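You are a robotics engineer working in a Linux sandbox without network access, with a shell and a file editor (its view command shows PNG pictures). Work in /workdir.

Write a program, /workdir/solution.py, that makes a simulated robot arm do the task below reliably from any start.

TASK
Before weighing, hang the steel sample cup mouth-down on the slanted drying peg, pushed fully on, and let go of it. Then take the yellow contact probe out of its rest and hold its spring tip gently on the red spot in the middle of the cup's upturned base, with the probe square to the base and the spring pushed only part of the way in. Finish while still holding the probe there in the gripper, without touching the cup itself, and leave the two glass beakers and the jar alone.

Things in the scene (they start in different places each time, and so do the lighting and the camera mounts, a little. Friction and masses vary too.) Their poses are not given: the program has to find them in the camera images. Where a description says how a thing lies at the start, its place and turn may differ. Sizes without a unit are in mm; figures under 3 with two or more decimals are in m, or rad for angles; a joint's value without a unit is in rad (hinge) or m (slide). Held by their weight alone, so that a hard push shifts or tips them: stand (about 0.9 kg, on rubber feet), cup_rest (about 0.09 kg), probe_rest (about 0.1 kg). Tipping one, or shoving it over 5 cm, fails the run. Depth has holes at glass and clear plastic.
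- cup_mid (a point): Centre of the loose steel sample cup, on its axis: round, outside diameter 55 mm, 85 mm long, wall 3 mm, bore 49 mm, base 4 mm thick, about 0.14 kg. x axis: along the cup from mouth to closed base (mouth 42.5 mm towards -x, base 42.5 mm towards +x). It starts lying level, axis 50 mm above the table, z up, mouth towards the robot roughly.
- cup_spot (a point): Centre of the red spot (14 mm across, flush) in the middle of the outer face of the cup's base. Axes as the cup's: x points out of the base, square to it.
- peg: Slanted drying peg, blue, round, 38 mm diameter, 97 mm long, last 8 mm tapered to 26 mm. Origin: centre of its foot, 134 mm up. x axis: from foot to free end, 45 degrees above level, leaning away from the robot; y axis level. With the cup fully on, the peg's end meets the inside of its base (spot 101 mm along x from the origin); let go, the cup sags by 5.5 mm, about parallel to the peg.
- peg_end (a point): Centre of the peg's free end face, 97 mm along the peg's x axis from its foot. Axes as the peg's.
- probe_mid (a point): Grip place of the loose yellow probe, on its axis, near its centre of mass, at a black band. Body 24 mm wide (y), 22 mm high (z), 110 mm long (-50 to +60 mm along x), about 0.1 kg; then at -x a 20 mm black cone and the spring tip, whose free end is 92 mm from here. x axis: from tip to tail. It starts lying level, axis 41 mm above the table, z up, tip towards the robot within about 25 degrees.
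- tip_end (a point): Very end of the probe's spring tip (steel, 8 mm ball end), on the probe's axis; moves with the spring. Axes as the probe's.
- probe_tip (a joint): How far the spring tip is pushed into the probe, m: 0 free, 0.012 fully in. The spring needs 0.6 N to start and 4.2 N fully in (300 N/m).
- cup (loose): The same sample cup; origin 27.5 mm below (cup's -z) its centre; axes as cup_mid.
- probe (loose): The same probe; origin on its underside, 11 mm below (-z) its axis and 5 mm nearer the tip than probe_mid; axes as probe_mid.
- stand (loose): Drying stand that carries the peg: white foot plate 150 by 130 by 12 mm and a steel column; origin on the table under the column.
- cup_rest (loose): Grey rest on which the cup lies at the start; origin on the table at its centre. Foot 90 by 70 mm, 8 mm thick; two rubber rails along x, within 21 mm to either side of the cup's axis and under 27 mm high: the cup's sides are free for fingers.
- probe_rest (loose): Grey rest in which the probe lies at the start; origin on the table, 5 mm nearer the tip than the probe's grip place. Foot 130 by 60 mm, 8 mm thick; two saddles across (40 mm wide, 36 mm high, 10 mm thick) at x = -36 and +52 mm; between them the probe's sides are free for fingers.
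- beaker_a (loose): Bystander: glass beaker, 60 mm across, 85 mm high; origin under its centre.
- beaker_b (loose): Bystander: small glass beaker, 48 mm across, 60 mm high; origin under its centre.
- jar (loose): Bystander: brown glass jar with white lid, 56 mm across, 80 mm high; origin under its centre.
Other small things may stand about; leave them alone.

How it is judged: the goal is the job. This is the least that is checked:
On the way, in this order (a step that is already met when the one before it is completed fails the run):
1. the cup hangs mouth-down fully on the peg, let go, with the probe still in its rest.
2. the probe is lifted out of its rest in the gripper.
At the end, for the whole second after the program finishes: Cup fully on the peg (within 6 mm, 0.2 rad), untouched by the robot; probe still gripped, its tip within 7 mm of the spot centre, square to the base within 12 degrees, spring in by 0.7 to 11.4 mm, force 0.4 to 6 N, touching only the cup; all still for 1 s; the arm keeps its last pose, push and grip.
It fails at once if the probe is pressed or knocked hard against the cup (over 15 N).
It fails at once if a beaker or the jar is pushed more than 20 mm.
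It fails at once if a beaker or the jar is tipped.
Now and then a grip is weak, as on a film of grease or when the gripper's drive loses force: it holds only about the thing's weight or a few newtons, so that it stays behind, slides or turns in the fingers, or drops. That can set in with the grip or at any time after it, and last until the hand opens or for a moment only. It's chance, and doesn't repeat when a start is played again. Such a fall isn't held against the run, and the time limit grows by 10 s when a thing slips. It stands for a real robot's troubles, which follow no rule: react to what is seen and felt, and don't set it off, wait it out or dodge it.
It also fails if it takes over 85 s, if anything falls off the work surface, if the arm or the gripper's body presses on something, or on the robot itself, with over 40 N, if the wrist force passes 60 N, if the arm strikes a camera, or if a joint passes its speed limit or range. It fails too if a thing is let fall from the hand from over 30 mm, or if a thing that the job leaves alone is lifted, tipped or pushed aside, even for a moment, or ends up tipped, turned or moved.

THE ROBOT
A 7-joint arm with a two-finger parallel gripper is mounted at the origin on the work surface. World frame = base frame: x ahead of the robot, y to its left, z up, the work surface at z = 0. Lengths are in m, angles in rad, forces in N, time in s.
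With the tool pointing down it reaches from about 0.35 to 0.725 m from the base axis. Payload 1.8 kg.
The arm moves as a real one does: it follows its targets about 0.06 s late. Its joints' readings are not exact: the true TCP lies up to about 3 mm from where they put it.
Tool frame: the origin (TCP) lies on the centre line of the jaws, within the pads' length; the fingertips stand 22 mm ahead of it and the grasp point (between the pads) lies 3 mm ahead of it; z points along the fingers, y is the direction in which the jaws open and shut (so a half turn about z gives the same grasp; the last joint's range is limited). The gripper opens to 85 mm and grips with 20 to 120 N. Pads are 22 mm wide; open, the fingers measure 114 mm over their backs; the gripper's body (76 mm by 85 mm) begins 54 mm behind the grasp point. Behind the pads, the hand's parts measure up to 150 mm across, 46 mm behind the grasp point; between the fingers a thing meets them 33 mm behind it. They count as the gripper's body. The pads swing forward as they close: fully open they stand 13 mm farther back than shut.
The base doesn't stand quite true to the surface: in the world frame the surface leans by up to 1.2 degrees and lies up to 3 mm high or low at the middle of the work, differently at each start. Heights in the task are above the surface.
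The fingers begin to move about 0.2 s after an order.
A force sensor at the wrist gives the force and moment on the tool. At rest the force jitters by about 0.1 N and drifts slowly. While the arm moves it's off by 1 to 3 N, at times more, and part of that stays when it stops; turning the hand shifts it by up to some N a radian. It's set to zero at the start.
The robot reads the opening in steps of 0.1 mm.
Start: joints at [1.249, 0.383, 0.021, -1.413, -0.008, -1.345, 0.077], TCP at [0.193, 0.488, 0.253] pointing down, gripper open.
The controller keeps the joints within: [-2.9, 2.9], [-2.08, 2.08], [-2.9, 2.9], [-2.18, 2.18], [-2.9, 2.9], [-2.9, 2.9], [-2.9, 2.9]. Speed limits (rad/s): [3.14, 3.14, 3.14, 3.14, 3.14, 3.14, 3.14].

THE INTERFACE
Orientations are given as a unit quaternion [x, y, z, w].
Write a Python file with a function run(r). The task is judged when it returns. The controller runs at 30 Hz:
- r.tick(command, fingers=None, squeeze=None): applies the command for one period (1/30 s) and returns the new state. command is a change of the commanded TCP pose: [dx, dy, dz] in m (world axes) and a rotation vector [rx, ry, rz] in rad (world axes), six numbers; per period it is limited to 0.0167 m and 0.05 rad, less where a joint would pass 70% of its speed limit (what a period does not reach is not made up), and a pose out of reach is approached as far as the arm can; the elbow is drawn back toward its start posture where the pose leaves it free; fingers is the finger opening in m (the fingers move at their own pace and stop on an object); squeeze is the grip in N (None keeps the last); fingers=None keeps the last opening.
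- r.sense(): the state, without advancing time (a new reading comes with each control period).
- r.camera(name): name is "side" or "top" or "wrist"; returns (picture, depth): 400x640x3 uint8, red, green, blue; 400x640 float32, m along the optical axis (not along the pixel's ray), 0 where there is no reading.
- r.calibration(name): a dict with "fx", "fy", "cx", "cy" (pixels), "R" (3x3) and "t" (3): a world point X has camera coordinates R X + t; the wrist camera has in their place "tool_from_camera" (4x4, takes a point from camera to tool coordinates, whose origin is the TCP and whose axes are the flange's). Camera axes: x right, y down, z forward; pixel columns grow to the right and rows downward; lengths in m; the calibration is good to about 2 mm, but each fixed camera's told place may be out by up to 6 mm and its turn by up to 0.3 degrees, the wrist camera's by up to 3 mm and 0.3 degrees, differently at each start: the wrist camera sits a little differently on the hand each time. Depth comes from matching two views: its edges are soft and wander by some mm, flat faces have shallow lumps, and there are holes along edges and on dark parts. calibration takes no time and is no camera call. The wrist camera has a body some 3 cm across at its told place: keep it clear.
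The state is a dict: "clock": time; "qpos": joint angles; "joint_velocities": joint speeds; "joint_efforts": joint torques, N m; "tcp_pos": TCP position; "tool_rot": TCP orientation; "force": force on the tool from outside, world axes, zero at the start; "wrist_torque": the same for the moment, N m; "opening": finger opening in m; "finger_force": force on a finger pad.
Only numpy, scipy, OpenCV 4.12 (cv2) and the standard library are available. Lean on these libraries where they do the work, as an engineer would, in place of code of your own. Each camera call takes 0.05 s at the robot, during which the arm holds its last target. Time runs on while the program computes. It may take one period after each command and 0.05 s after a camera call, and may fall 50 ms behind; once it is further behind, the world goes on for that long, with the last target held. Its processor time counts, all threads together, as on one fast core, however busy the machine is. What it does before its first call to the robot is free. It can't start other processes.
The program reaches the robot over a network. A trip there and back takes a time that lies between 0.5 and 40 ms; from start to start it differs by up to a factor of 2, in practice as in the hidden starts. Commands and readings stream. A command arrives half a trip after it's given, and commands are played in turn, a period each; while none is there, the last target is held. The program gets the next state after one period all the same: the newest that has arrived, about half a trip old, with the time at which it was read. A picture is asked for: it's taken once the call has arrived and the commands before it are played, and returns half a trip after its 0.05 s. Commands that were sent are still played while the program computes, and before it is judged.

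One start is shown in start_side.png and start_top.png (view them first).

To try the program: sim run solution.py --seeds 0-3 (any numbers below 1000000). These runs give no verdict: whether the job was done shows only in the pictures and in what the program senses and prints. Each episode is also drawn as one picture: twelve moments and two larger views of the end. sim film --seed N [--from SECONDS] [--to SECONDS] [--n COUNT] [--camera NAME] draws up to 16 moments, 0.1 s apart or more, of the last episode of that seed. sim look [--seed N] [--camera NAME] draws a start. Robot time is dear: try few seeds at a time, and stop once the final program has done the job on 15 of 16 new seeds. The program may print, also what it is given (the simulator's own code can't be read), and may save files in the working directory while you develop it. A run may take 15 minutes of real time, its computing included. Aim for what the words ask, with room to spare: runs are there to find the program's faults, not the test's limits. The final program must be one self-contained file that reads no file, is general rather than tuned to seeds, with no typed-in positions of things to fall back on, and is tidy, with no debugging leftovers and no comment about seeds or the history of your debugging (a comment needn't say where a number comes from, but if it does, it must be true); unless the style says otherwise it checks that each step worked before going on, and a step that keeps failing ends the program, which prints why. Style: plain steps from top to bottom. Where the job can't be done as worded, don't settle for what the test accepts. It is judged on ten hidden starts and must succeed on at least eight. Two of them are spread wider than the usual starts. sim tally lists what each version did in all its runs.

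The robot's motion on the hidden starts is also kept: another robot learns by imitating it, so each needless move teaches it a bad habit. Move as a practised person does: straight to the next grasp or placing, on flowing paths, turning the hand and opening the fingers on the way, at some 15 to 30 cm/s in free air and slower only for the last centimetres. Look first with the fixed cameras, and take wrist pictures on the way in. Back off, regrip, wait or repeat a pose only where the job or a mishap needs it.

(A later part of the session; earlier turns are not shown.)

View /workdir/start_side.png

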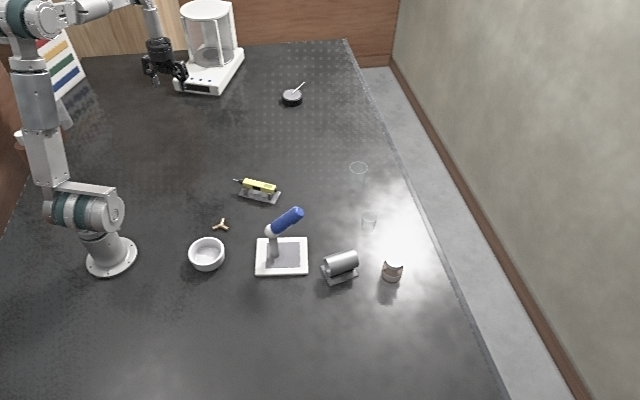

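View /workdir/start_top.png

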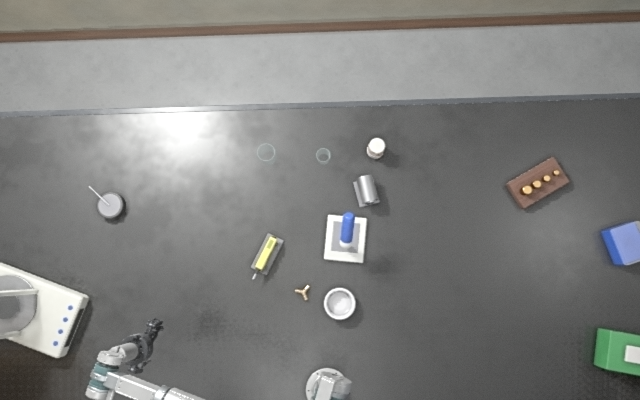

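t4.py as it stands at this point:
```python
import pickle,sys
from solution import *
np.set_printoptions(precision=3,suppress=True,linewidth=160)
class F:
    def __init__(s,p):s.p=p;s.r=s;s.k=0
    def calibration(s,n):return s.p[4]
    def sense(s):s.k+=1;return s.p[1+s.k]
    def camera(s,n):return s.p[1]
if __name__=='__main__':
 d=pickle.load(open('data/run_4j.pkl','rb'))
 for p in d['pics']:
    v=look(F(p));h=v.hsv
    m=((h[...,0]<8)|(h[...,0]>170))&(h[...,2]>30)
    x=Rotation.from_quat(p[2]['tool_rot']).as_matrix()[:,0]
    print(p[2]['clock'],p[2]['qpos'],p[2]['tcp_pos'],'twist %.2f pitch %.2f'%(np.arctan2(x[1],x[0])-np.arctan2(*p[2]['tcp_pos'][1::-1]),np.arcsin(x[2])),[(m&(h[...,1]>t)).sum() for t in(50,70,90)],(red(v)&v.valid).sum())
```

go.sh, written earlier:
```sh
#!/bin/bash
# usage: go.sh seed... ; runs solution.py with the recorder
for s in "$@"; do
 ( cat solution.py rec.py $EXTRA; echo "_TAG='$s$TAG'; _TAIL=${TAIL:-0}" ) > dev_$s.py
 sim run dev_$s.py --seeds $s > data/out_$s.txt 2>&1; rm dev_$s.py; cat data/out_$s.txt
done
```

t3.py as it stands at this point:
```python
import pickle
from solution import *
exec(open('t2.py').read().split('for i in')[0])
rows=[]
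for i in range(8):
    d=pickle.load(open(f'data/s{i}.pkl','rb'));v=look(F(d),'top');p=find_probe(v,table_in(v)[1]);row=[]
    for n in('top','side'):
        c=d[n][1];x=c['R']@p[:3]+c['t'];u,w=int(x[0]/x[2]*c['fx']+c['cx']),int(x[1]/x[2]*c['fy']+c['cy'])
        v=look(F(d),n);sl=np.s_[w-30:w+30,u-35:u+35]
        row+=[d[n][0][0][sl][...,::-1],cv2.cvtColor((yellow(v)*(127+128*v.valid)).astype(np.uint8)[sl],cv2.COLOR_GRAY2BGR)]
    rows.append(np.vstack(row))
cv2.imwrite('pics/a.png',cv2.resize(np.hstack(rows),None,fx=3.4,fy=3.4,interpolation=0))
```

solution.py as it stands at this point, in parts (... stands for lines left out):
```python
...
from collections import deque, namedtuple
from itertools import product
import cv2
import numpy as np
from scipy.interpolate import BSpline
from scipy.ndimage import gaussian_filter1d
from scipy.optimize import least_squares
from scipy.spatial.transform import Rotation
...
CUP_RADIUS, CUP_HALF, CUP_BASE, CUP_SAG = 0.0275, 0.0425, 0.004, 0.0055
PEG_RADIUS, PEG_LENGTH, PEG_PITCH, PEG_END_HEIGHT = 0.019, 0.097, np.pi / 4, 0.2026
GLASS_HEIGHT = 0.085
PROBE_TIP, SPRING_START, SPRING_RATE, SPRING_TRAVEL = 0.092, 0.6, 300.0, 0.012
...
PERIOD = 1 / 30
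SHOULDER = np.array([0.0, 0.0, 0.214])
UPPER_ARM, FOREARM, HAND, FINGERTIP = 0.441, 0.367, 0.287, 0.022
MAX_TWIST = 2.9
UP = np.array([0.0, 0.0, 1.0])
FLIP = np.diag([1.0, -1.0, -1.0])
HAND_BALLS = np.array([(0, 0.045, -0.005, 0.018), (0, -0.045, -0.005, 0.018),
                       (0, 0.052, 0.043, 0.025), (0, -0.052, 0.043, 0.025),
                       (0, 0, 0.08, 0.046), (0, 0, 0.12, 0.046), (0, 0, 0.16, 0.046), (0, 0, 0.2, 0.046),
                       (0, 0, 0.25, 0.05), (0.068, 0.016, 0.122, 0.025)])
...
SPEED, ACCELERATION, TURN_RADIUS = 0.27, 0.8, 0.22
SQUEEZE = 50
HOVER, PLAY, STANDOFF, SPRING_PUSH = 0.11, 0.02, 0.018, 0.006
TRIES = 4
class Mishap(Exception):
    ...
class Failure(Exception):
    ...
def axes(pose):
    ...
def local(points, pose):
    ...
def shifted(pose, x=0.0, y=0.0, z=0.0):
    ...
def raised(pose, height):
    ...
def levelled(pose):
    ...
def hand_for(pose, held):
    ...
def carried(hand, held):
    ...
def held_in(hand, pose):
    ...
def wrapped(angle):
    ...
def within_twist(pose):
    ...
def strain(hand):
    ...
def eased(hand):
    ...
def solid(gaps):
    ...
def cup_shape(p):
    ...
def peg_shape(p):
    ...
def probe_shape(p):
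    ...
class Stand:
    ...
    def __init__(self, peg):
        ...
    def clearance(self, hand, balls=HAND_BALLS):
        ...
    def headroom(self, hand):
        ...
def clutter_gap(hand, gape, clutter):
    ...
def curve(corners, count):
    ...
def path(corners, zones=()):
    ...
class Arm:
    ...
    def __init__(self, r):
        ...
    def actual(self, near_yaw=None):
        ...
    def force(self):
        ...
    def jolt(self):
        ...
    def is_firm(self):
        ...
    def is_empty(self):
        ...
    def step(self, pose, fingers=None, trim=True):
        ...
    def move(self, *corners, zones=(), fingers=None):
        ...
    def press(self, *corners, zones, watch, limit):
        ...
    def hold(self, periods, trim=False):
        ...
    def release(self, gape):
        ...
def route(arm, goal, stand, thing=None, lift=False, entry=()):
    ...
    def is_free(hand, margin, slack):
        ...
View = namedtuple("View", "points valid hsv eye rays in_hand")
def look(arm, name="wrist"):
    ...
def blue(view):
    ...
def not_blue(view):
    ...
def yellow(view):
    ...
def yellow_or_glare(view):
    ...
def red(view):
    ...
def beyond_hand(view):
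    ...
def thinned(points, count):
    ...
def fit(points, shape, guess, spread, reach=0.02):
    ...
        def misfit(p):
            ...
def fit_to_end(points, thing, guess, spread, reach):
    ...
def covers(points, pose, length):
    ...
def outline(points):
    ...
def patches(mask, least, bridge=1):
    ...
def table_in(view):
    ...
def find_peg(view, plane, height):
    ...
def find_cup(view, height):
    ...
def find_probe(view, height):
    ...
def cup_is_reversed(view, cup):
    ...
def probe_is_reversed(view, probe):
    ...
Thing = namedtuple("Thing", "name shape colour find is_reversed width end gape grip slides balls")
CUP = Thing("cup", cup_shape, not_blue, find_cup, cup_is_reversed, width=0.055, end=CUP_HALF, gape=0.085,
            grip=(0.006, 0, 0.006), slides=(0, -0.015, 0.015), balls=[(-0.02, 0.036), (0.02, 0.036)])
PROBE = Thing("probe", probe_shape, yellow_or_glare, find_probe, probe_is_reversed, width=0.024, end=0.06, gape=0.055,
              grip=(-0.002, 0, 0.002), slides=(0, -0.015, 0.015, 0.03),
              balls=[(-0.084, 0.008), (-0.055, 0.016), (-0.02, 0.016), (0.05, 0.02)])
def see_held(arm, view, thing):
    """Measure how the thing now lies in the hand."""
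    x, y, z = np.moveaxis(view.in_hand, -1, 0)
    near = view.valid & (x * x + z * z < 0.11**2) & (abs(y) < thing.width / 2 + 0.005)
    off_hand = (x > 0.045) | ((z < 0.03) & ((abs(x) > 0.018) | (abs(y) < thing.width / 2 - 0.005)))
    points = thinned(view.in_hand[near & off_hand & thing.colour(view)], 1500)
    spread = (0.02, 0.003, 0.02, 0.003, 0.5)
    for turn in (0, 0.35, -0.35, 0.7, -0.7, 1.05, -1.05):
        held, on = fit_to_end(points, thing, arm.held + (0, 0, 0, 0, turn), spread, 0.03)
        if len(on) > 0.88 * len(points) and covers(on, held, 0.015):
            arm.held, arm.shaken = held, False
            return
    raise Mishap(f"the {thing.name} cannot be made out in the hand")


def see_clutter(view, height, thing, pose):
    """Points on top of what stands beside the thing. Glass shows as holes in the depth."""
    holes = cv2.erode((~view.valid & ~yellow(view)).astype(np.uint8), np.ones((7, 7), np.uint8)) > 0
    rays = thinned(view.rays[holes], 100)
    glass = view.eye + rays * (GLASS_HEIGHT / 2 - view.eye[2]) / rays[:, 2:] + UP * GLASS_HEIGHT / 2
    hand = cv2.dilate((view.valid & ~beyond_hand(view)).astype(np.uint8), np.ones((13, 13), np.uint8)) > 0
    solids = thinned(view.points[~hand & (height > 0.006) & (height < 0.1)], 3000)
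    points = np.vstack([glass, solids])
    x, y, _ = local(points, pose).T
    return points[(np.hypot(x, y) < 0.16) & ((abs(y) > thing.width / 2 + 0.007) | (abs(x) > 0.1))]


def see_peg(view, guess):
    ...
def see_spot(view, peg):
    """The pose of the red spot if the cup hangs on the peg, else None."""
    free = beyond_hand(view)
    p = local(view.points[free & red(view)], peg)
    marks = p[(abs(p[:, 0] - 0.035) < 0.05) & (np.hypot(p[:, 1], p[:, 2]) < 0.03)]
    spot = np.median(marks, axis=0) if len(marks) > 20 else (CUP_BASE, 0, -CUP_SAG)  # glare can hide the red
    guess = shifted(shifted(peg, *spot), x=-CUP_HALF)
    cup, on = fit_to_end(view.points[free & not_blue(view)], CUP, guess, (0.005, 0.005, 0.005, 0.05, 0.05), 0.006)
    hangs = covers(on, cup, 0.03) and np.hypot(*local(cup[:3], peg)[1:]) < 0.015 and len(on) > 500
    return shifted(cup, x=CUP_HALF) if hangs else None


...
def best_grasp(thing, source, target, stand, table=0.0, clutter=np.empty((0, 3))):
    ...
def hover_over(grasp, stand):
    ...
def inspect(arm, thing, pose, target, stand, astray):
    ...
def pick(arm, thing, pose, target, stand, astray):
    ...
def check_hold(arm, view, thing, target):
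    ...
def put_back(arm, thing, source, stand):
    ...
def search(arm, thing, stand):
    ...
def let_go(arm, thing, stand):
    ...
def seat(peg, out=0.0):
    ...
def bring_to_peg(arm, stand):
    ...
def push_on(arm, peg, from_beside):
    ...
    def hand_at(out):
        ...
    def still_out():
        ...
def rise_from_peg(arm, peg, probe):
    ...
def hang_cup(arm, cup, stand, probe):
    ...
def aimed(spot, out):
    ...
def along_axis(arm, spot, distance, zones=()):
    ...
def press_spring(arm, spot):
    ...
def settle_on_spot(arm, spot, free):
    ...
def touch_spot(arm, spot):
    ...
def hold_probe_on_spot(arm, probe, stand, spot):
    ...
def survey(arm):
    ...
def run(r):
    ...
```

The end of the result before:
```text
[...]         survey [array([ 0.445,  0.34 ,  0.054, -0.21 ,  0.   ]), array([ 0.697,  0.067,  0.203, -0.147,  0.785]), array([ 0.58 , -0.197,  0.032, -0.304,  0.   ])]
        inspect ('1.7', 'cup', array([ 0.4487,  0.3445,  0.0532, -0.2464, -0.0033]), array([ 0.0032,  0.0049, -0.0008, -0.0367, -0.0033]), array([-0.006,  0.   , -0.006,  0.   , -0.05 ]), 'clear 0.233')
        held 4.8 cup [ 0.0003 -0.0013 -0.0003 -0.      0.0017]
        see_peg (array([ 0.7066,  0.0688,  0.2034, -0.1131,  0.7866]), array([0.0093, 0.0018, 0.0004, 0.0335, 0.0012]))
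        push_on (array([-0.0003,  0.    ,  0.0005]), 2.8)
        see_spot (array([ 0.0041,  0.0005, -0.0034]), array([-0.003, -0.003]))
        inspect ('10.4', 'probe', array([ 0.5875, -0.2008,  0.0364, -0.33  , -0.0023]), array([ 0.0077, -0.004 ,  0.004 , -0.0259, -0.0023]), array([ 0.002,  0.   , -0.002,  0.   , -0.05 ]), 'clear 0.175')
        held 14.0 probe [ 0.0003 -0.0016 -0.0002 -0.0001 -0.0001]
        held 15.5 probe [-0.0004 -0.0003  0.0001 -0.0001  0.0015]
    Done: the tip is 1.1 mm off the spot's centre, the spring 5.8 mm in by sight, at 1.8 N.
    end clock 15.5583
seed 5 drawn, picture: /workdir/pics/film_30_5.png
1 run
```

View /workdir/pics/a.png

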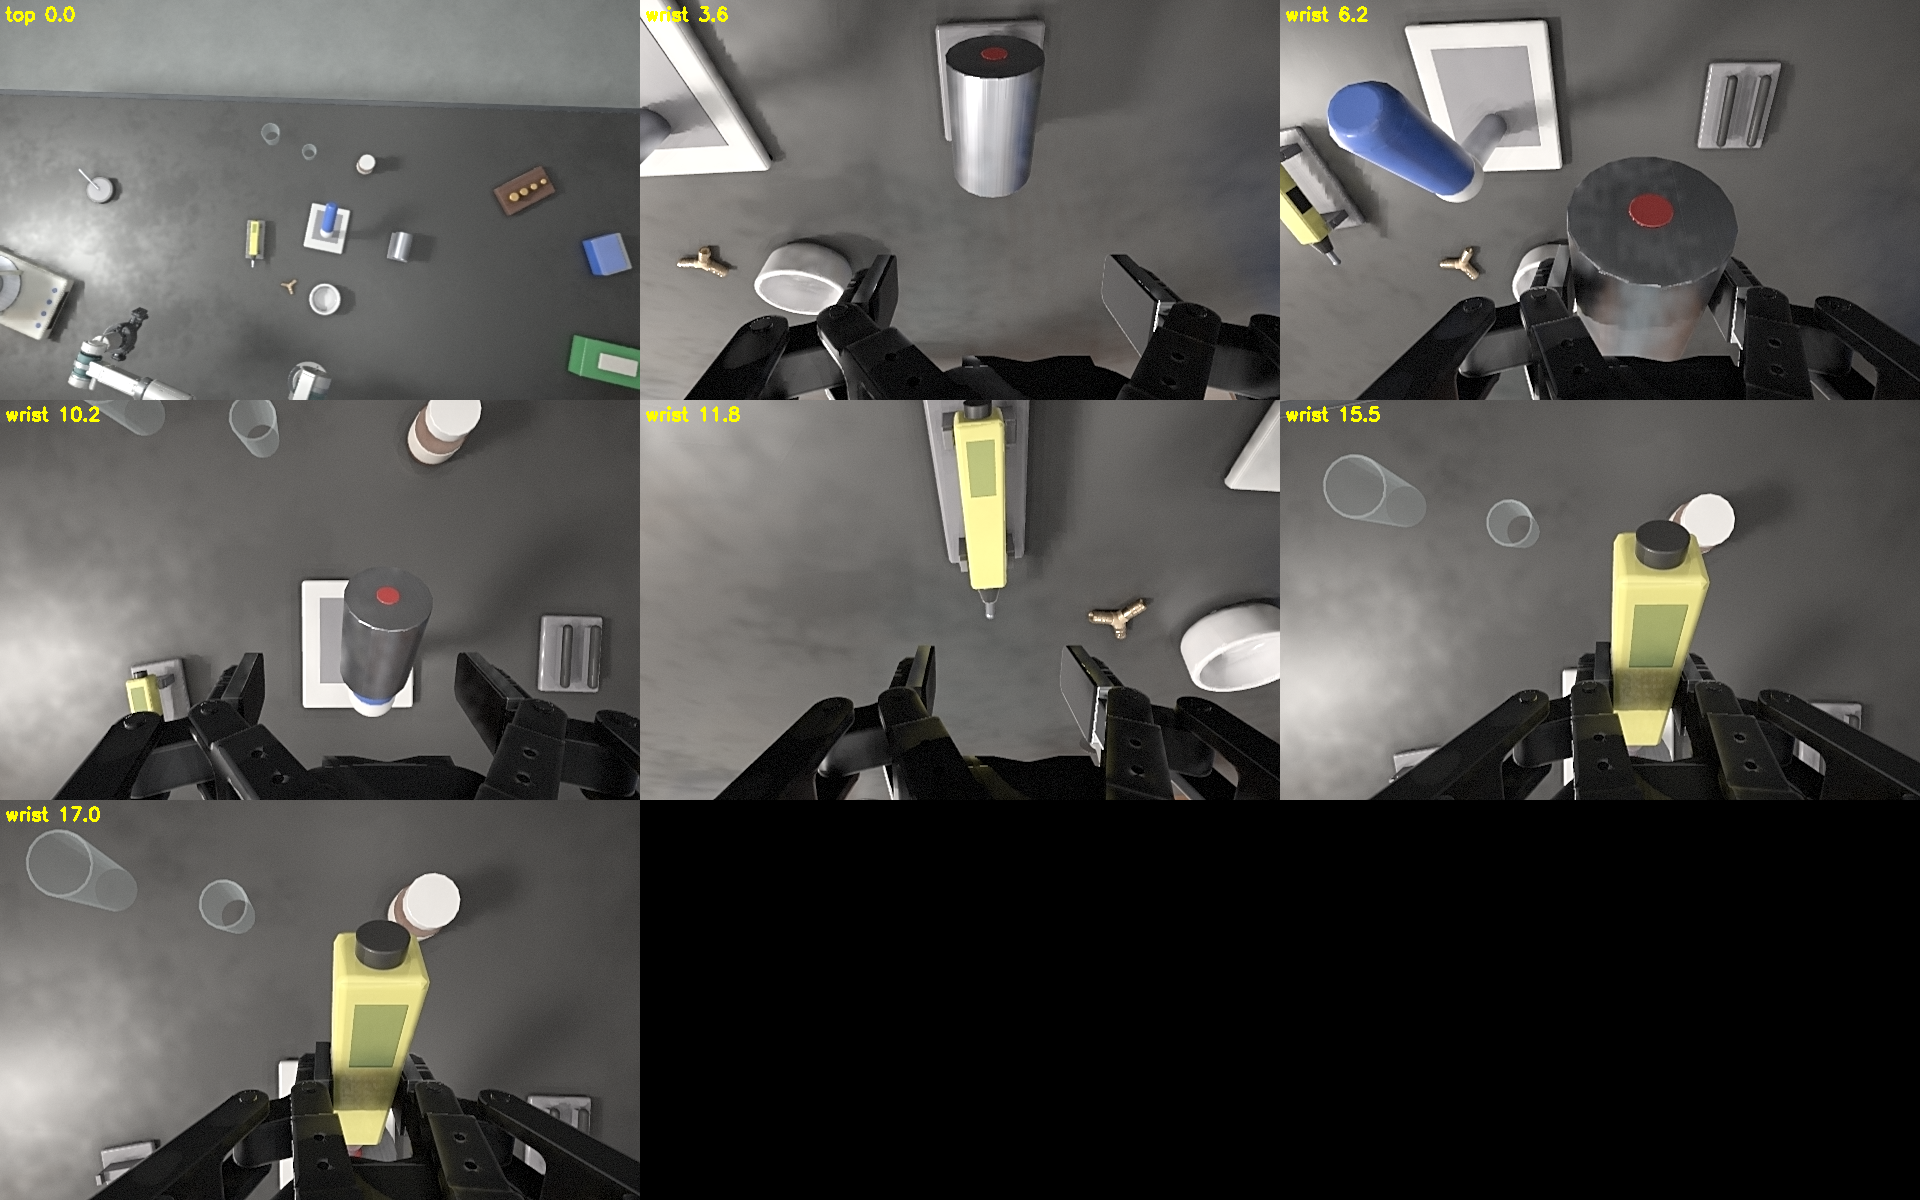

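```bash
cd /workdir; cat > t6.py <<'E'
from t4 import *
import solution as S,glob,re
oc=S.covers;ofe=S.fit_to_end
def fe(points,*a):
    o=ofe(points,*a);last[:]=[len(points),len(o[1]),np.ptp(np.percentile(local(o[1],o[0])[:,0],(1,99))).round(3) if len(o[1]) else 0];return o
last=[];S.fit_to_end=fe
class A:pass
for tag in '1 3 5 10 11 12 13 6i 10a 5a'.split():
    d=pickle.load(open(f'data/run_{tag}.pkl','rb'));P=d['pics'];out=[]
    for k,th in((2,CUP),(5,PROBE),(6,PROBE)):
        a=A();a.held=np.array([0,0,-.004,0,.28]);see_held(a,look(F(P[k])),th);out.append('%.2f/%d/%.3f'%(last[1]/last[0],last[1],last[2]))
    v=look(F(P[2]));b=v.points[beyond_hand(v)&blue(v)];b=b[b[:,2]>.12];c,y,_,_=outline(b)
    x=Rotation.from_quat(P[3][2]['tool_rot']).as_matrix()[:,0];y=np.arctan2(x[1],x[0])
    peg=see_peg(v,np.r_[c+.03*np.array([np.cos(y),np.sin(y)]),.203,y,PEG_PITCH]);v=look(F(P[3]));sp=see_spot(v,peg);l=list(last)
    ray=v.rays[red(v)&(np.linalg.norm(v.points-sp[:3],axis=-1)<.012)].mean(0);n=axes(sp)[:,0];q=v.eye+ray*((sp[:3]-v.eye)@n)/(ray@n)
    S.red,o=lambda v:v.valid&False,S.red;sp2=see_spot(v,peg);S.red=o
    print(tag,out,'spot',l[1:],'red-vs-fit mm',(local(q,sp)*1e3).round(1),'no-red',(local(sp2[:3],sp)*1e3).round(1))
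E
python3 t6.py
```

```bash
cd /workdir; cmp solution.py keep.py; sim run solution.py --seeds 100-107 2>&1 | grep -v "^  printed"
```

```text
1 ['0.99/1576/0.057', '0.95/1499/0.098', '0.95/1502/0.099'] spot [3397, np.float64(0.083)] red-vs-fit mm [-0.  -0.2 -0.4] no-red [ 0.1 -0.2 -0. ]
3 ['0.99/1546/0.055', '0.99/1679/0.096', '0.99/1681/0.096'] spot [3414, np.float64(0.079)] red-vs-fit mm [-0.   0.4  0.2] no-red [ 0.1  0.1 -0.1]
5 ['0.99/1539/0.047', '0.98/1603/0.088', '0.99/1602/0.088'] spot [2932, np.float64(0.072)] red-vs-fit mm [-0.   0.2 -0.5] no-red [-0.   0.1 -0. ]
10 ['0.99/1491/0.055', '0.98/1682/0.096', '0.98/1674/0.096'] spot [3377, np.float64(0.082)] red-vs-fit mm [0.  0.2 0.1] no-red [ 0. -0.  0.]
11 ['0.99/1515/0.079', '0.98/1711/0.098', '0.99/1715/0.099'] spot [3143, np.float64(0.083)] red-vs-fit mm [-0.  -0.  -0.1] no-red [ 0.  -0.2 -0.3]
12 ['0.99/1536/0.057', '0.98/1686/0.093', '0.98/1692/0.093'] spot [3437, np.float64(0.082)] red-vs-fit mm [ 0.  -0.2 -0.5] no-red [-0.  -0.1 -0.1]
13 ['0.99/1555/0.057', '0.97/1471/0.098', '0.97/1475/0.098'] spot [3519, np.float64(0.081)] red-vs-fit mm [ 0.   0.1 -0.2] no-red [-0.1 -0.   0.1]
6i ['0.99/1494/0.060', '0.98/1711/0.097', '0.98/1477/0.098'] spot [3289, np.float64(0.083)] red-vs-fit mm [-0.  -0.3  0.2] no-red [ 0.  -0.1 -0. ]
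10a ['0.99/1497/0.060', '0.95/1584/0.104', '0.95/1592/0.105'] spot [3107, np.float64(0.082)] red-vs-fit mm [0.  0.3 0.1] no-red [-0.  0. -0.]
5a ['0.99/1499/0.049', '0.99/1494/0.083', '0.99/1496/0.083'] spot [5012, np.float64(0.031)] red-vs-fit mm [-0.  -0.1 -0.2] no-red [ 0.  0. -0.]
```

```text
seed 100: ran (17.23 s)
  peaks (forces smoothed over 0.04 s; joint_speed as a share of its limit): {'wrist_N': 4.44, 'joint_speed': 0.4}
    Done: the tip is 1.3 mm off the spot's centre, the spring 5.7 mm in by sight, at 2.9 N.
seed 101: ran (18.83 s)
  peaks (forces smoothed over 0.04 s; joint_speed as a share of its limit): {'wrist_N': 6.34, 'joint_speed': 0.4}
    Done: the tip is 0.6 mm off the spot's centre, the spring 5.6 mm in by sight, at 2.2 N.
seed 102: ran (18.63 s)
  peaks (forces smoothed over 0.04 s; joint_speed as a share of its limit): {'wrist_N': 4.37, 'joint_speed': 0.4}
    Done: the tip is 0.1 mm off the spot's centre, the spring 5.7 mm in by sight, at 2.0 N.
seed 103: ran (16.75 s)
  peaks (forces smoothed over 0.04 s; joint_speed as a share of its limit): {'wrist_N': 6.46, 'joint_speed': 0.44}
    Done: the tip is 1.3 mm off the spot's centre, the spring 6.3 mm in by sight, at 2.3 N.
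seed 104: ran (16.77 s)
  peaks (forces smoothed over 0.04 s; joint_speed as a share of its limit): {'wrist_N': 5.54, 'joint_speed': 0.37}
    Done: the tip is 0.4 mm off the spot's centre, the spring 5.2 mm in by sight, at 2.4 N.
seed 105: ran (17.85 s)
  peaks (forces smoothed over 0.04 s; joint_speed as a share of its limit): {'wrist_N': 3.98, 'joint_speed': 0.41}
    Done: the tip is 0.9 mm off the spot's centre, the spring 5.8 mm in by sight, at 2.1 N.
seed 106: ran (17.12 s)
  peaks (forces smoothed over 0.04 s; joint_speed as a share of its limit): {'wrist_N': 6.81, 'joint_speed': 0.38}
    Done: the tip is 0.2 mm off the spot's centre, the spring 5.6 mm in by sight, at 1.7 N.
seed 107: ran (18.12 s)
  peaks (forces smoothed over 0.04 s; joint_speed as a share of its limit): {'wrist_N': 4.02, 'joint_speed': 0.47}
    Done: the tip is 0.3 mm off the spot's centre, the spring 5.7 mm in by sight, at 1.9 N.
seed 100 drawn, picture: /workdir/pics/film_38_100.png
seed 101 drawn, picture: /workdir/pics/film_38_101.png
seed 102 drawn, picture: /workdir/pics/film_38_102.png
seed 103 drawn, picture: /workdir/pics/film_38_103.png
seed 104 drawn, picture: /workdir/pics/film_38_104.png
seed 105 drawn, picture: /workdir/pics/film_38_105.png
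seed 106 drawn, picture: /workdir/pics/film_38_106.png
seed 107 drawn, picture: /workdir/pics/film_38_107.png
8 run
```

```bash
cd /workdir; python3 - <<'E'
exec(open('ed.py').read())
rep("hangs = covers(on, cup, 0.03)","hangs = covers(on, cup, 0.015)")
between("    for turn in (0, 0.35","def see_clutter",'''    fits = []
    for turn in (0, 0.35, -0.35, 0.7, -0.7, 1.05, -1.05):
        fits.append(fit_to_end(points, thing, arm.held + (0, 0, 0, 0, turn), spread, 0.03))
        if len(fits[-1][1]) > 0.9 * len(points):
            break
    held, on = max(fits, key=lambda result: len(result[1]))
    if len(on) < 0.75 * len(points) or not covers(on, held, 0.015):
        raise Mishap(f"the {thing.name} cannot be made out in the hand")
    arm.held, arm.shaken = held, False


''')
save()
E
python3 t6.py | cut -c1-90 | head -4; sed -n '/^def blue/,/^def see_peg/p' solution.py; sim run solution.py --seeds 200-207 2>&1 | grep -v "^  printed\|drawn"
```

```text
1 ['0.99/1576/0.057', '0.95/1499/0.098', '0.95/1502/0.099'] spot [3397, np.float64(0.083)]
3 ['0.99/1546/0.055', '0.99/1679/0.096', '0.99/1681/0.096'] spot [3414, np.float64(0.079)]
5 ['0.99/1539/0.047', '0.98/1603/0.088', '0.99/1602/0.088'] spot [2932, np.float64(0.072)]
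10 ['0.99/1491/0.055', '0.98/1682/0.096', '0.98/1674/0.096'] spot [3377, np.float64(0.082)
def blue(view):
    return cv2.inRange(view.hsv, (100, 80, 25), (125, 255, 255)) > 0


def not_blue(view):
    return ~blue(view)


def yellow(view):
    return cv2.inRange(view.hsv, (17, 45, 35), (38, 255, 255)) > 0


def yellow_or_glare(view):
    return yellow(view) | (view.hsv[..., 2] > 200)


def red(view):
    return (cv2.inRange(view.hsv, (0, 50, 30), (8, 255, 255))
            | cv2.inRange(view.hsv, (170, 50, 30), (180, 255, 255))) > 0


def beyond_hand(view):
    return view.valid & (view.in_hand[..., 2] < -0.028)


def thinned(points, count):
    return points[::max(1, len(points) // count)].astype(float)


def fit(points, shape, guess, spread, reach=0.02):
    """The pose near `guess` that lays the shape on the points, and the points that then lie on it."""
    points = thinned(points[np.linalg.norm(points - guess[:3].astype(np.float32), axis=1) < 0.12], 3000)
    pose = guess
    for gate in (reach, 0.005):
        near = thinned(points[abs(shape(local(points, pose))) < gate], 400)
        if len(near) < 30:
            return guess, near[:0]

        def misfit(p):
            gaps = shape(local(near, p)) / 0.001
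            softened = np.sign(gaps) * np.sqrt(np.log1p(gaps**2))
            return np.r_[softened * np.sqrt(100 / len(near)), (p - guess) / spread]

        pose = least_squares(misfit, pose, x_scale=(1, 1, 1, 25, 25), ftol=1e-3, max_nfev=15).x
    return pose, points[abs(shape(local(points, pose))) < 0.0025]


def fit_to_end(points, thing, guess, spread, reach):
    """Like fit, but also matches the +x end, which faces the camera, if the guess is off along the axis."""
    pose, on = fit(points, thing.shape, guess, spread, reach)
    slide = np.percentile(local(on, pose)[:, 0], 99) - thing.end if len(on) else 0.0
    if abs(slide) > 0.0012:
        return fit(points, thing.shape, shifted(pose, x=slide), spread, 0.005)
    return pose, on


def covers(points, pose, length):
    """Whether the points show at least that length of the thing at the pose."""
    return len(points) > 150 and np.ptp(np.percentile(local(points, pose)[:, 0], (1, 99))) > length


def outline(points):
    """Centre, heading (away from the robot), length and width of a patch of points seen from above."""
    variances, directions = np.linalg.eigh(np.cov(points[:, :2].T))
    x, y = directions[:, 1] * np.sign(directions[0, 1] or 1)
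    width, length = np.sqrt(12 * np.abs(variances))
    return points[:, :2].mean(axis=0), np.arctan2(y, x), length, width


def patches(mask, least, bridge=1):
    """The mask's patches of at least so many pixels, largest first; gaps under `bridge` pixels do not part them."""
    joined = cv2.dilate(mask.astype(np.uint8), np.ones((bridge, bridge), np.uint8))
    _, labels = cv2.connectedComponents(joined)
    sizes = np.bincount(labels[mask])
    return (mask & (labels == i) for i in np.argsort(-sizes) if sizes[i] >= least)


def table_in(view):
    """The table's plane z = a x + b y + c, and each pixel's height above it (NaN outside the work area)."""
    x, y, z = np.moveaxis(view.points, -1, 0)
    reach = x * x + y * y
    inside = view.valid & (x > 0.1) & (reach > 0.22**2) & (reach < 0.82**2) & (abs(y) < 0.58)
    floor = thinned(view.points[inside & (abs(z) < 0.03)], 2000)
    terms = np.c_[floor[:, :2], np.ones(len(floor))]
    flat = np.ones(len(floor), bool)
    for tolerance in (0.012, 0.007, 0.004):
        plane = np.linalg.lstsq(terms[flat], floor[flat, 2], rcond=None)[0]
        flat = abs(terms @ plane - floor[:, 2]) < tolerance
    a, b, c = plane.astype(np.float32)
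    return plane, np.where(inside, z - a * x - b * y - c, np.nan)


def find_peg(view, plane, height):
    for patch in patches(blue(view) & (height > 0.1) & (height < 0.25), 80):
        centre, yaw, _, _ = outline(view.points[patch])
        end = centre + 0.032 * np.array([np.cos(yaw), np.sin(yaw)])
        return np.r_[end, plane @ (*end, 1) + PEG_END_HEIGHT, yaw, PEG_PITCH]


def find_cup(view, height):
    for patch in patches((height > 0.036) & (height < 0.1), 120):
        back = view.points[patch & (height > np.percentile(height[patch], 85) - 0.02)]
        centre, yaw, length, width = outline(back)
        if 0.066 < length < 0.1 and 0.033 < width < 0.064 and length > 1.3 * width:
            return np.r_[centre, np.percentile(back[:, 2], 80) - CUP_RADIUS, yaw, 0]


def find_probe(view, height):
    for mask, highest in ((yellow(view) & (height > 0.008), 0.1), (yellow_or_glare(view) & (height > 0.025), 0.062)):
        for patch in patches(mask & (height < 0.1), 60, bridge=7):
            top = np.percentile(height[patch], 70)
            body = view.points[patch & (height > top - 0.02)]
            centre, yaw, length, width = outline(body)
            if top < highest and 0.08 < length < 0.15 and width < 0.036:
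                return np.r_[centre, np.percentile(body[:, 2], 70) - 0.011, yaw, 0]


def cup_is_reversed(view, cup):
    """Whether the end that faces the camera is the other one than thought: only the base has the red spot."""
    facing = np.sign(local(view.eye, cup)[0])
    rays = view.rays[red(view)]
    misses = np.cross(shifted(cup, x=facing * CUP_HALF)[:3] - view.eye, rays)
    is_base = np.sum(np.linalg.norm(misses, axis=1) < 0.009 * np.linalg.norm(rays, axis=1)) >= 5
    return is_base != (facing > 0)


def probe_is_reversed(view, probe):
    """Whether the cone sticks out at the end taken for the tail."""
    p = local(view.points[beyond_hand(view)], shifted(probe, x=0.005))
    stub = p[(abs(abs(p[:, 0]) - 0.08) < 0.012) & (abs(p[:, 1]) < 0.005) & (abs(p[:, 2] - 0.003) < 0.008), 0]
    return np.sum(stub > 0) > np.sum(stub < 0)


# `end`: where the body ends along +x. `grip`: the place that goes to the TCP, and `slides`: how far along x
# it may be moved to get past clutter. `balls` (x, radius) cover the thing.
Thing = namedtuple("Thing", "name shape colour find is_reversed width end gape grip slides balls")
CUP = Thing("cup", cup_shape, not_blue, find_cup, cup_is_reversed, width=0.055, end=CUP_HALF, gape=0.085,
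            grip=(0.006, 0, 0.006), slides=(0, -0.015, 0.015), balls=[(-0.02, 0.036), (0.02, 0.036)])
PROBE = Thing("probe", probe_shape, yellow_or_glare, find_probe, probe_is_reversed, width=0.024, end=0.06, gape=0.055,
              grip=(-0.002, 0, 0.002), slides=(0, -0.015, 0.015, 0.03),
              balls=[(-0.084, 0.008), (-0.055, 0.016), (-0.02, 0.016), (0.05, 0.02)])


def see_held(arm, view, thing):
    """Measure how the thing now lies in the hand."""
    x, y, z = np.moveaxis(view.in_hand, -1, 0)
    near = view.valid & (x * x + z * z < 0.11**2) & (abs(y) < thing.width / 2 + 0.005)
    off_hand = (x > 0.045) | ((z < 0.03) & ((abs(x) > 0.018) | (abs(y) < thing.width / 2 - 0.005)))
    points = thinned(view.in_hand[near & off_hand & thing.colour(view)], 1500)
    spread = (0.02, 0.003, 0.02, 0.003, 0.5)
    fits = []
    for turn in (0, 0.35, -0.35, 0.7, -0.7, 1.05, -1.05):
        fits.append(fit_to_end(points, thing, arm.held + (0, 0, 0, 0, turn), spread, 0.03))
        if len(fits[-1][1]) > 0.9 * len(points):
            break
    held, on = max(fits, key=lambda result: len(result[1]))
    if len(on) < 0.75 * len(points) or not covers(on, held, 0.015):
        raise Mishap(f"the {thing.name} cannot be made out in the hand")
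    arm.held, arm.shaken = held, False


def see_clutter(view, height, thing, pose):
    """Points on top of what stands beside the thing. Glass shows as holes in the depth."""
    holes = cv2.erode((~view.valid & ~yellow(view)).astype(np.uint8), np.ones((7, 7), np.uint8)) > 0
    rays = thinned(view.rays[holes], 100)
    glass = view.eye + rays * (GLASS_HEIGHT / 2 - view.eye[2]) / rays[:, 2:] + UP * GLASS_HEIGHT / 2
    hand = cv2.dilate((view.valid & ~beyond_hand(view)).astype(np.uint8), np.ones((13, 13), np.uint8)) > 0
    solids = thinned(view.points[~hand & (height > 0.006) & (height < 0.1)], 3000)
    points = np.vstack([glass, solids])
    x, y, _ = local(points, pose).T
    return points[(np.hypot(x, y) < 0.16) & ((abs(y) > thing.width / 2 + 0.007) | (abs(x) > 0.1))]


def see_peg(view, guess):
seed 200: ran (17.68 s)
  peaks (forces smoothed over 0.04 s; joint_speed as a share of its limit): {'wrist_N': 8.4, 'joint_speed': 0.46}
    Done: the tip is 0.8 mm off the spot's centre, the spring 6.0 mm in by sight, at 2.6 N.
seed 201: ran (17.37 s)
  peaks (forces smoothed over 0.04 s; joint_speed as a share of its limit): {'wrist_N': 7.2, 'joint_speed': 0.44}
    Done: the tip is 0.3 mm off the spot's centre, the spring 5.7 mm in by sight, at 2.3 N.
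seed 202: ran (18.07 s)
  peaks (forces smoothed over 0.04 s; joint_speed as a share of its limit): {'wrist_N': 5.48, 'joint_speed': 0.44}
    Done: the tip is 0.9 mm off the spot's centre, the spring 6.0 mm in by sight, at 2.2 N.
seed 203: ran (17.02 s)
  peaks (forces smoothed over 0.04 s; joint_speed as a share of its limit): {'wrist_N': 5.6, 'joint_speed': 0.48}
    Done: the tip is 0.5 mm off the spot's centre, the spring 6.0 mm in by sight, at 2.2 N.
seed 204: ran (16.44 s)
  peaks (forces smoothed over 0.04 s; joint_speed as a share of its limit): {'wrist_N': 4.03, 'joint_speed': 0.37}
    Done: the tip is 0.3 mm off the spot's centre, the spring 5.7 mm in by sight, at 1.8 N.
seed 205: ran (17.4 s)
  peaks (forces smoothed over 0.04 s; joint_speed as a share of its limit): {'wrist_N': 7.44, 'joint_speed': 0.43}
    Done: the tip is 1.2 mm off the spot's centre, the spring 6.0 mm in by sight, at 1.9 N.
seed 206: ran (17.89 s)
  peaks (forces smoothed over 0.04 s; joint_speed as a share of its limit): {'wrist_N': 5.11, 'joint_speed': 0.39}
    Done: the tip is 0.6 mm off the spot's centre, the spring 5.8 mm in by sight, at 2.1 N.
seed 207: ran (17.89 s, 0.1 s of it while the program computed)
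  peaks (forces smoothed over 0.04 s; joint_speed as a share of its limit): {'wrist_N': 4.92, 'joint_speed': 0.49}
    Done: the tip is 1.2 mm off the spot's centre, the spring 5.9 mm in by sight, at 2.1 N.
8 run
```

```bash
cd /workdir; sim run solution.py --seeds 208-215 2>&1 | grep -v "^  printed\|drawn"; sim tally | tail -32
python3 - <<'E'
import cv2,glob,numpy as np
T=[]
for s in range(200,216):
    im=cv2.imread(sorted(glob.glob(f'pics/film_*_{s}.png'))[-1]);t=im[450:675,900:1200][30:200,80:280]
    t=cv2.resize(t,None,fx=2.3,fy=2.3,interpolation=cv2.INTER_CUBIC);cv2.putText(t,str(s),(5,25),0,.8,(0,255,255),2);T.append(t)
cv2.imwrite('pics/a.png',np.vstack([np.hstack(T[i:i+4]) for i in range(0,16,4)]))
E
```

View /workdir/pics/a.png

```text
seed 208: ran (18.33 s)
  peaks (forces smoothed over 0.04 s; joint_speed as a share of its limit): {'wrist_N': 4.4, 'joint_speed': 0.4}
    Done: the tip is 1.0 mm off the spot's centre, the spring 5.8 mm in by sight, at 1.9 N.
seed 209: ran (19.27 s)
  peaks (forces smoothed over 0.04 s; joint_speed as a share of its limit): {'wrist_N': 3.63, 'joint_speed': 0.37}
    Done: the tip is 1.1 mm off the spot's centre, the spring 5.9 mm in by sight, at 1.6 N.
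seed 210: ran (18.28 s)
  peaks (forces smoothed over 0.04 s; joint_speed as a share of its limit): {'wrist_N': 3.9, 'joint_speed': 0.42}
    Done: the tip is 0.5 mm off the spot's centre, the spring 5.6 mm in by sight, at 2.0 N.
seed 211: ran (16.72 s)
  peaks (forces smoothed over 0.04 s; joint_speed as a share of its limit): {'wrist_N': 7.36, 'joint_speed': 0.38}
    Done: the tip is 0.3 mm off the spot's centre, the spring 5.7 mm in by sight, at 2.1 N.
seed 212: ran (19.2 s)
  peaks (forces smoothed over 0.04 s; joint_speed as a share of its limit): {'wrist_N': 3.86, 'joint_speed': 0.41}
    Done: the tip is 0.9 mm off the spot's centre, the spring 5.8 mm in by sight, at 2.1 N.
seed 213: ran (16.21 s)
  peaks (forces smoothed over 0.04 s; joint_speed as a share of its limit): {'wrist_N': 8.54, 'joint_speed': 0.45}
    Done: the tip is 0.8 mm off the spot's centre, the spring 5.8 mm in by sight, at 2.4 N.
seed 214: ran (18.33 s)
  peaks (forces smoothed over 0.04 s; joint_speed as a share of its limit): {'wrist_N': 4.0, 'joint_speed': 0.38}
    Done: the tip is 0.7 mm off the spot's centre, the spring 5.6 mm in by sight, at 2.1 N.
seed 215: ran (16.75 s)
  peaks (forces smoothed over 0.04 s; joint_speed as a share of its limit): {'wrist_N': 7.81, 'joint_speed': 0.46}
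    Done: the tip is 0.3 mm off the spot's centre, the spring 5.9 mm in by sight, at 2.5 N.
8 run
versions 1-14: 20 runs
version 15, dev_7.py: 1 runs, on seeds 7; peak wrist force 7 N, highest fall 0 mm, largest shift of a thing to be left alone 2 mm
version 16, dev_7.py: 1 runs, on seeds 7; peak wrist force 5 N, highest fall 0 mm, largest shift of a thing to be left alone 1 mm
version 17, dev_10.py: 1 runs, on seeds 10; peak wrist force 3 N, highest fall 0 mm, largest shift of a thing to be left alone 2 mm
version 18, dev_11.py: 1 runs, on seeds 11; peak wrist force 7 N, highest fall 1 mm, largest shift of a thing to be left alone 0 mm
version 19, dev_12.py: 1 runs, on seeds 12; peak wrist force 4 N, highest fall 0 mm, largest shift of a thing to be left alone 0 mm
version 20, dev_13.py: 1 runs, on seeds 13; peak wrist force 4 N, highest fall 0 mm, largest shift of a thing to be left alone 0 mm
version 21, dev_12.py: 1 runs, on seeds 12; peak wrist force 4 N, highest fall 171 mm, largest shift of a thing to be left alone 24 mm
version 22, dev_12.py: 1 runs, on seeds 12; peak wrist force 9 N, highest fall 0 mm, largest shift of a thing to be left alone 0 mm
version 23, dev_10.py: 1 runs, on seeds 10; peak wrist force 3 N, highest fall 0 mm, largest shift of a thing to be left alone 1 mm
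version 24, dev_5.py: 1 runs, on seeds 5; peak wrist force 5 N, highest fall 0 mm, largest shift of a thing to be left alone 0 mm
version 25, solution.py: 8 runs, on seeds 100-107; peak wrist force 7 N, highest fall 0 mm, largest shift of a thing to be left alone 2 mm
version 26, solution.py as it stands: 16 runs, on seeds 200-215; peak wrist force 8 N, highest fall 1 mm, largest shift of a thing to be left alone 2 mm
```

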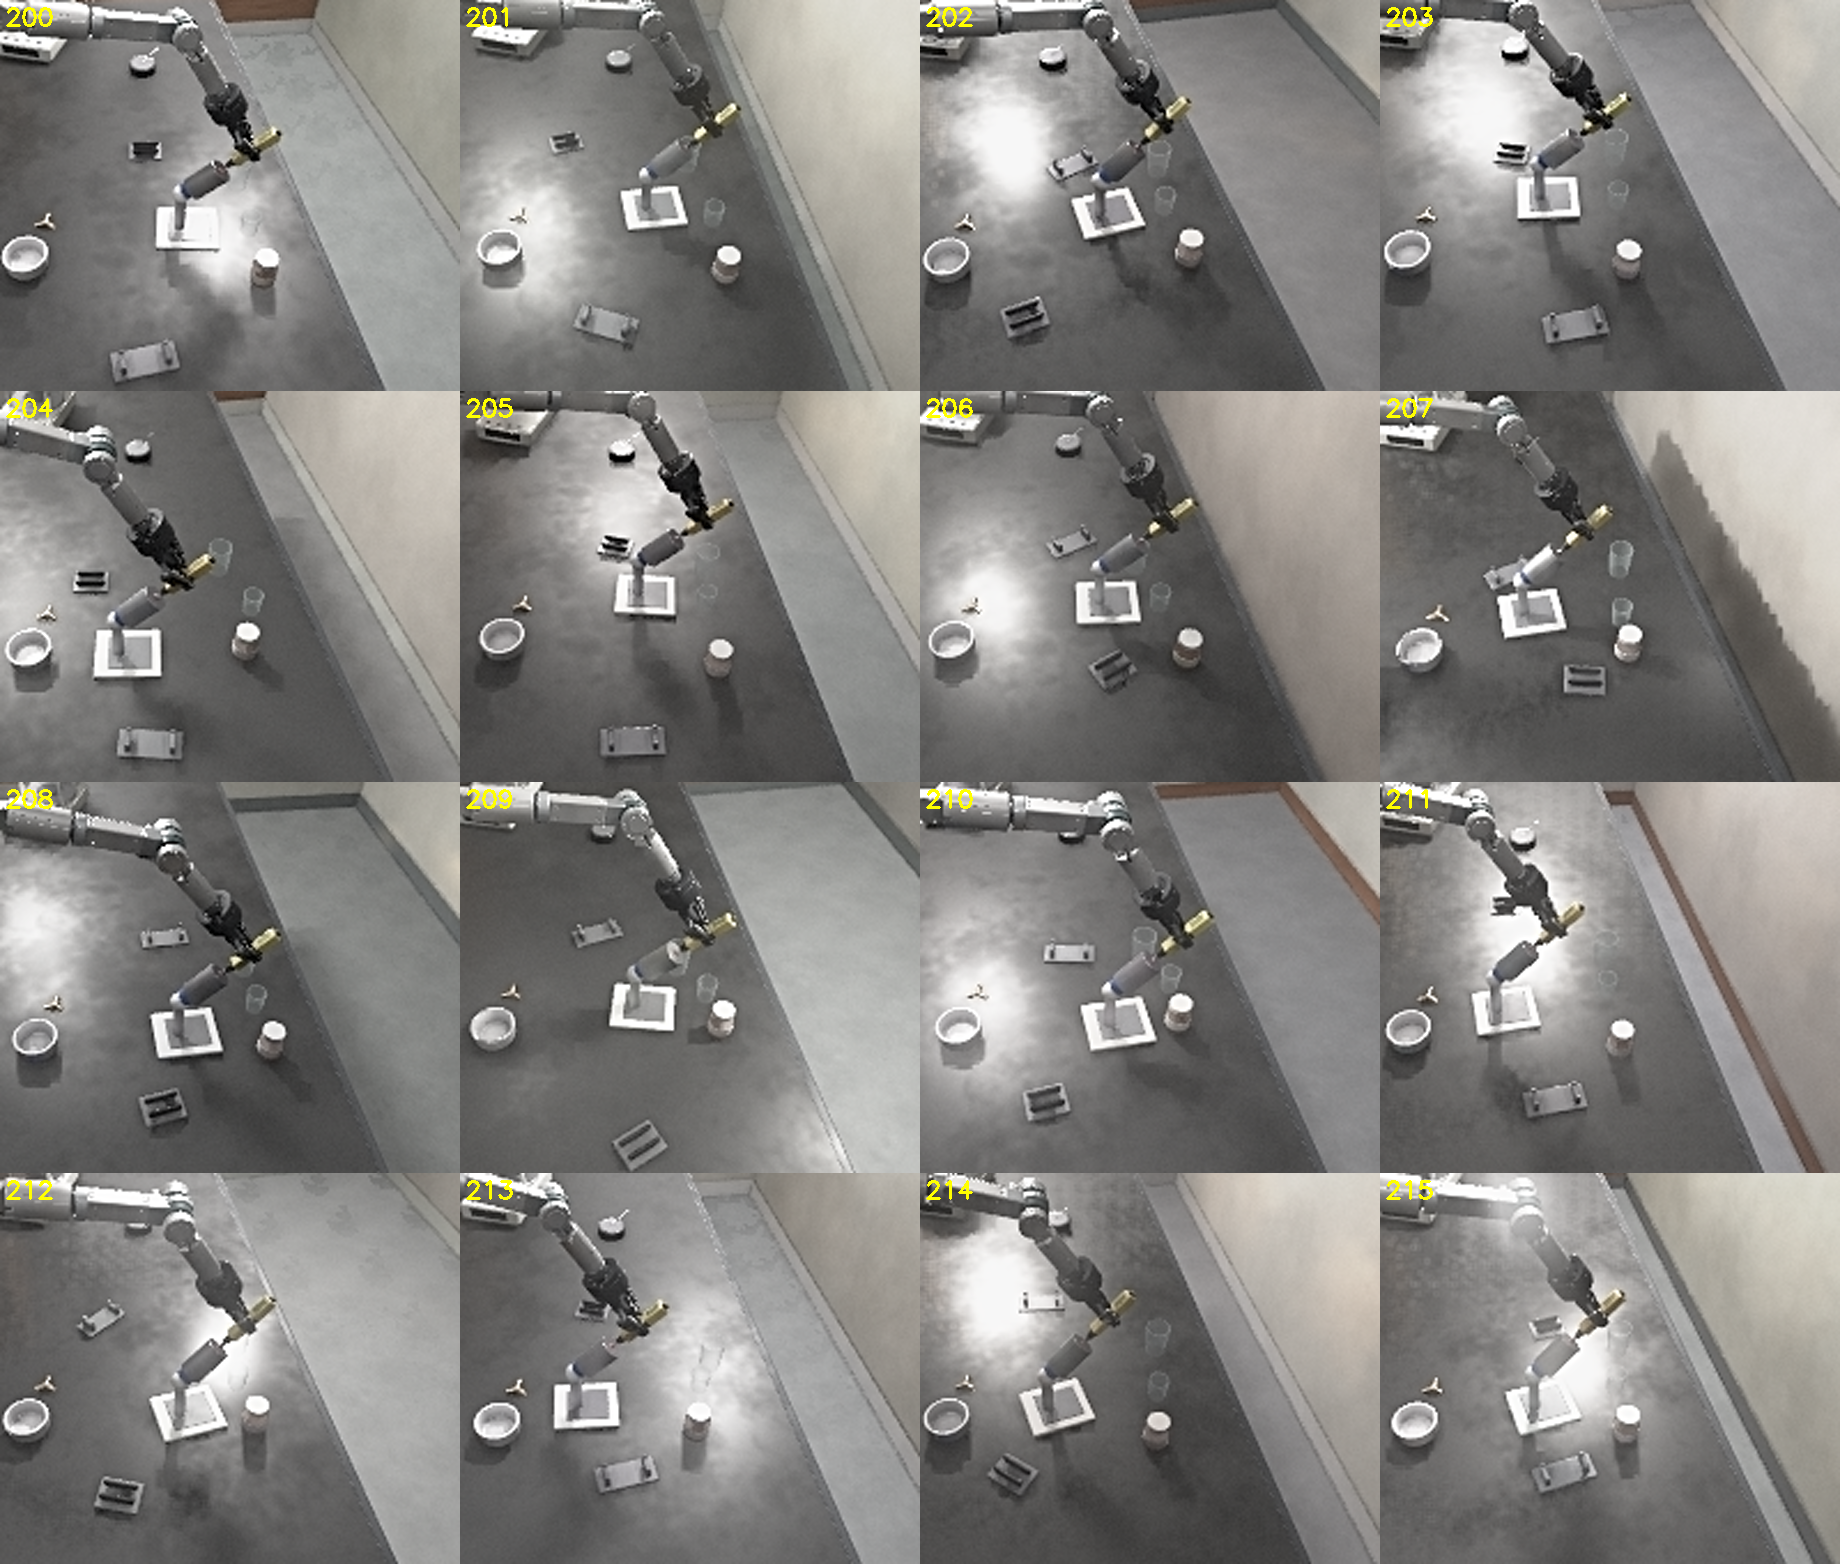

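```bash
cd /workdir; mkdir -p /tmp/scratch; for f in *.py go.sh data __pycache__; do [ "$f" != solution.py ] && mv $f /tmp/scratch/; done; ls; grep -n -i "seed\|open(\|pickle\|debug" solution.py; sim tally | tail -1
```

```text
pics
solution.py
start_side.png
start_top.png
version 26, solution.py as it stands: 16 runs, on seeds 200-215; peak wrist force 8 N, highest fall 1 mm, largest shift of a thing to be left alone 2 mm
mv: cannot stat '__pycache__': No such file or directory
```

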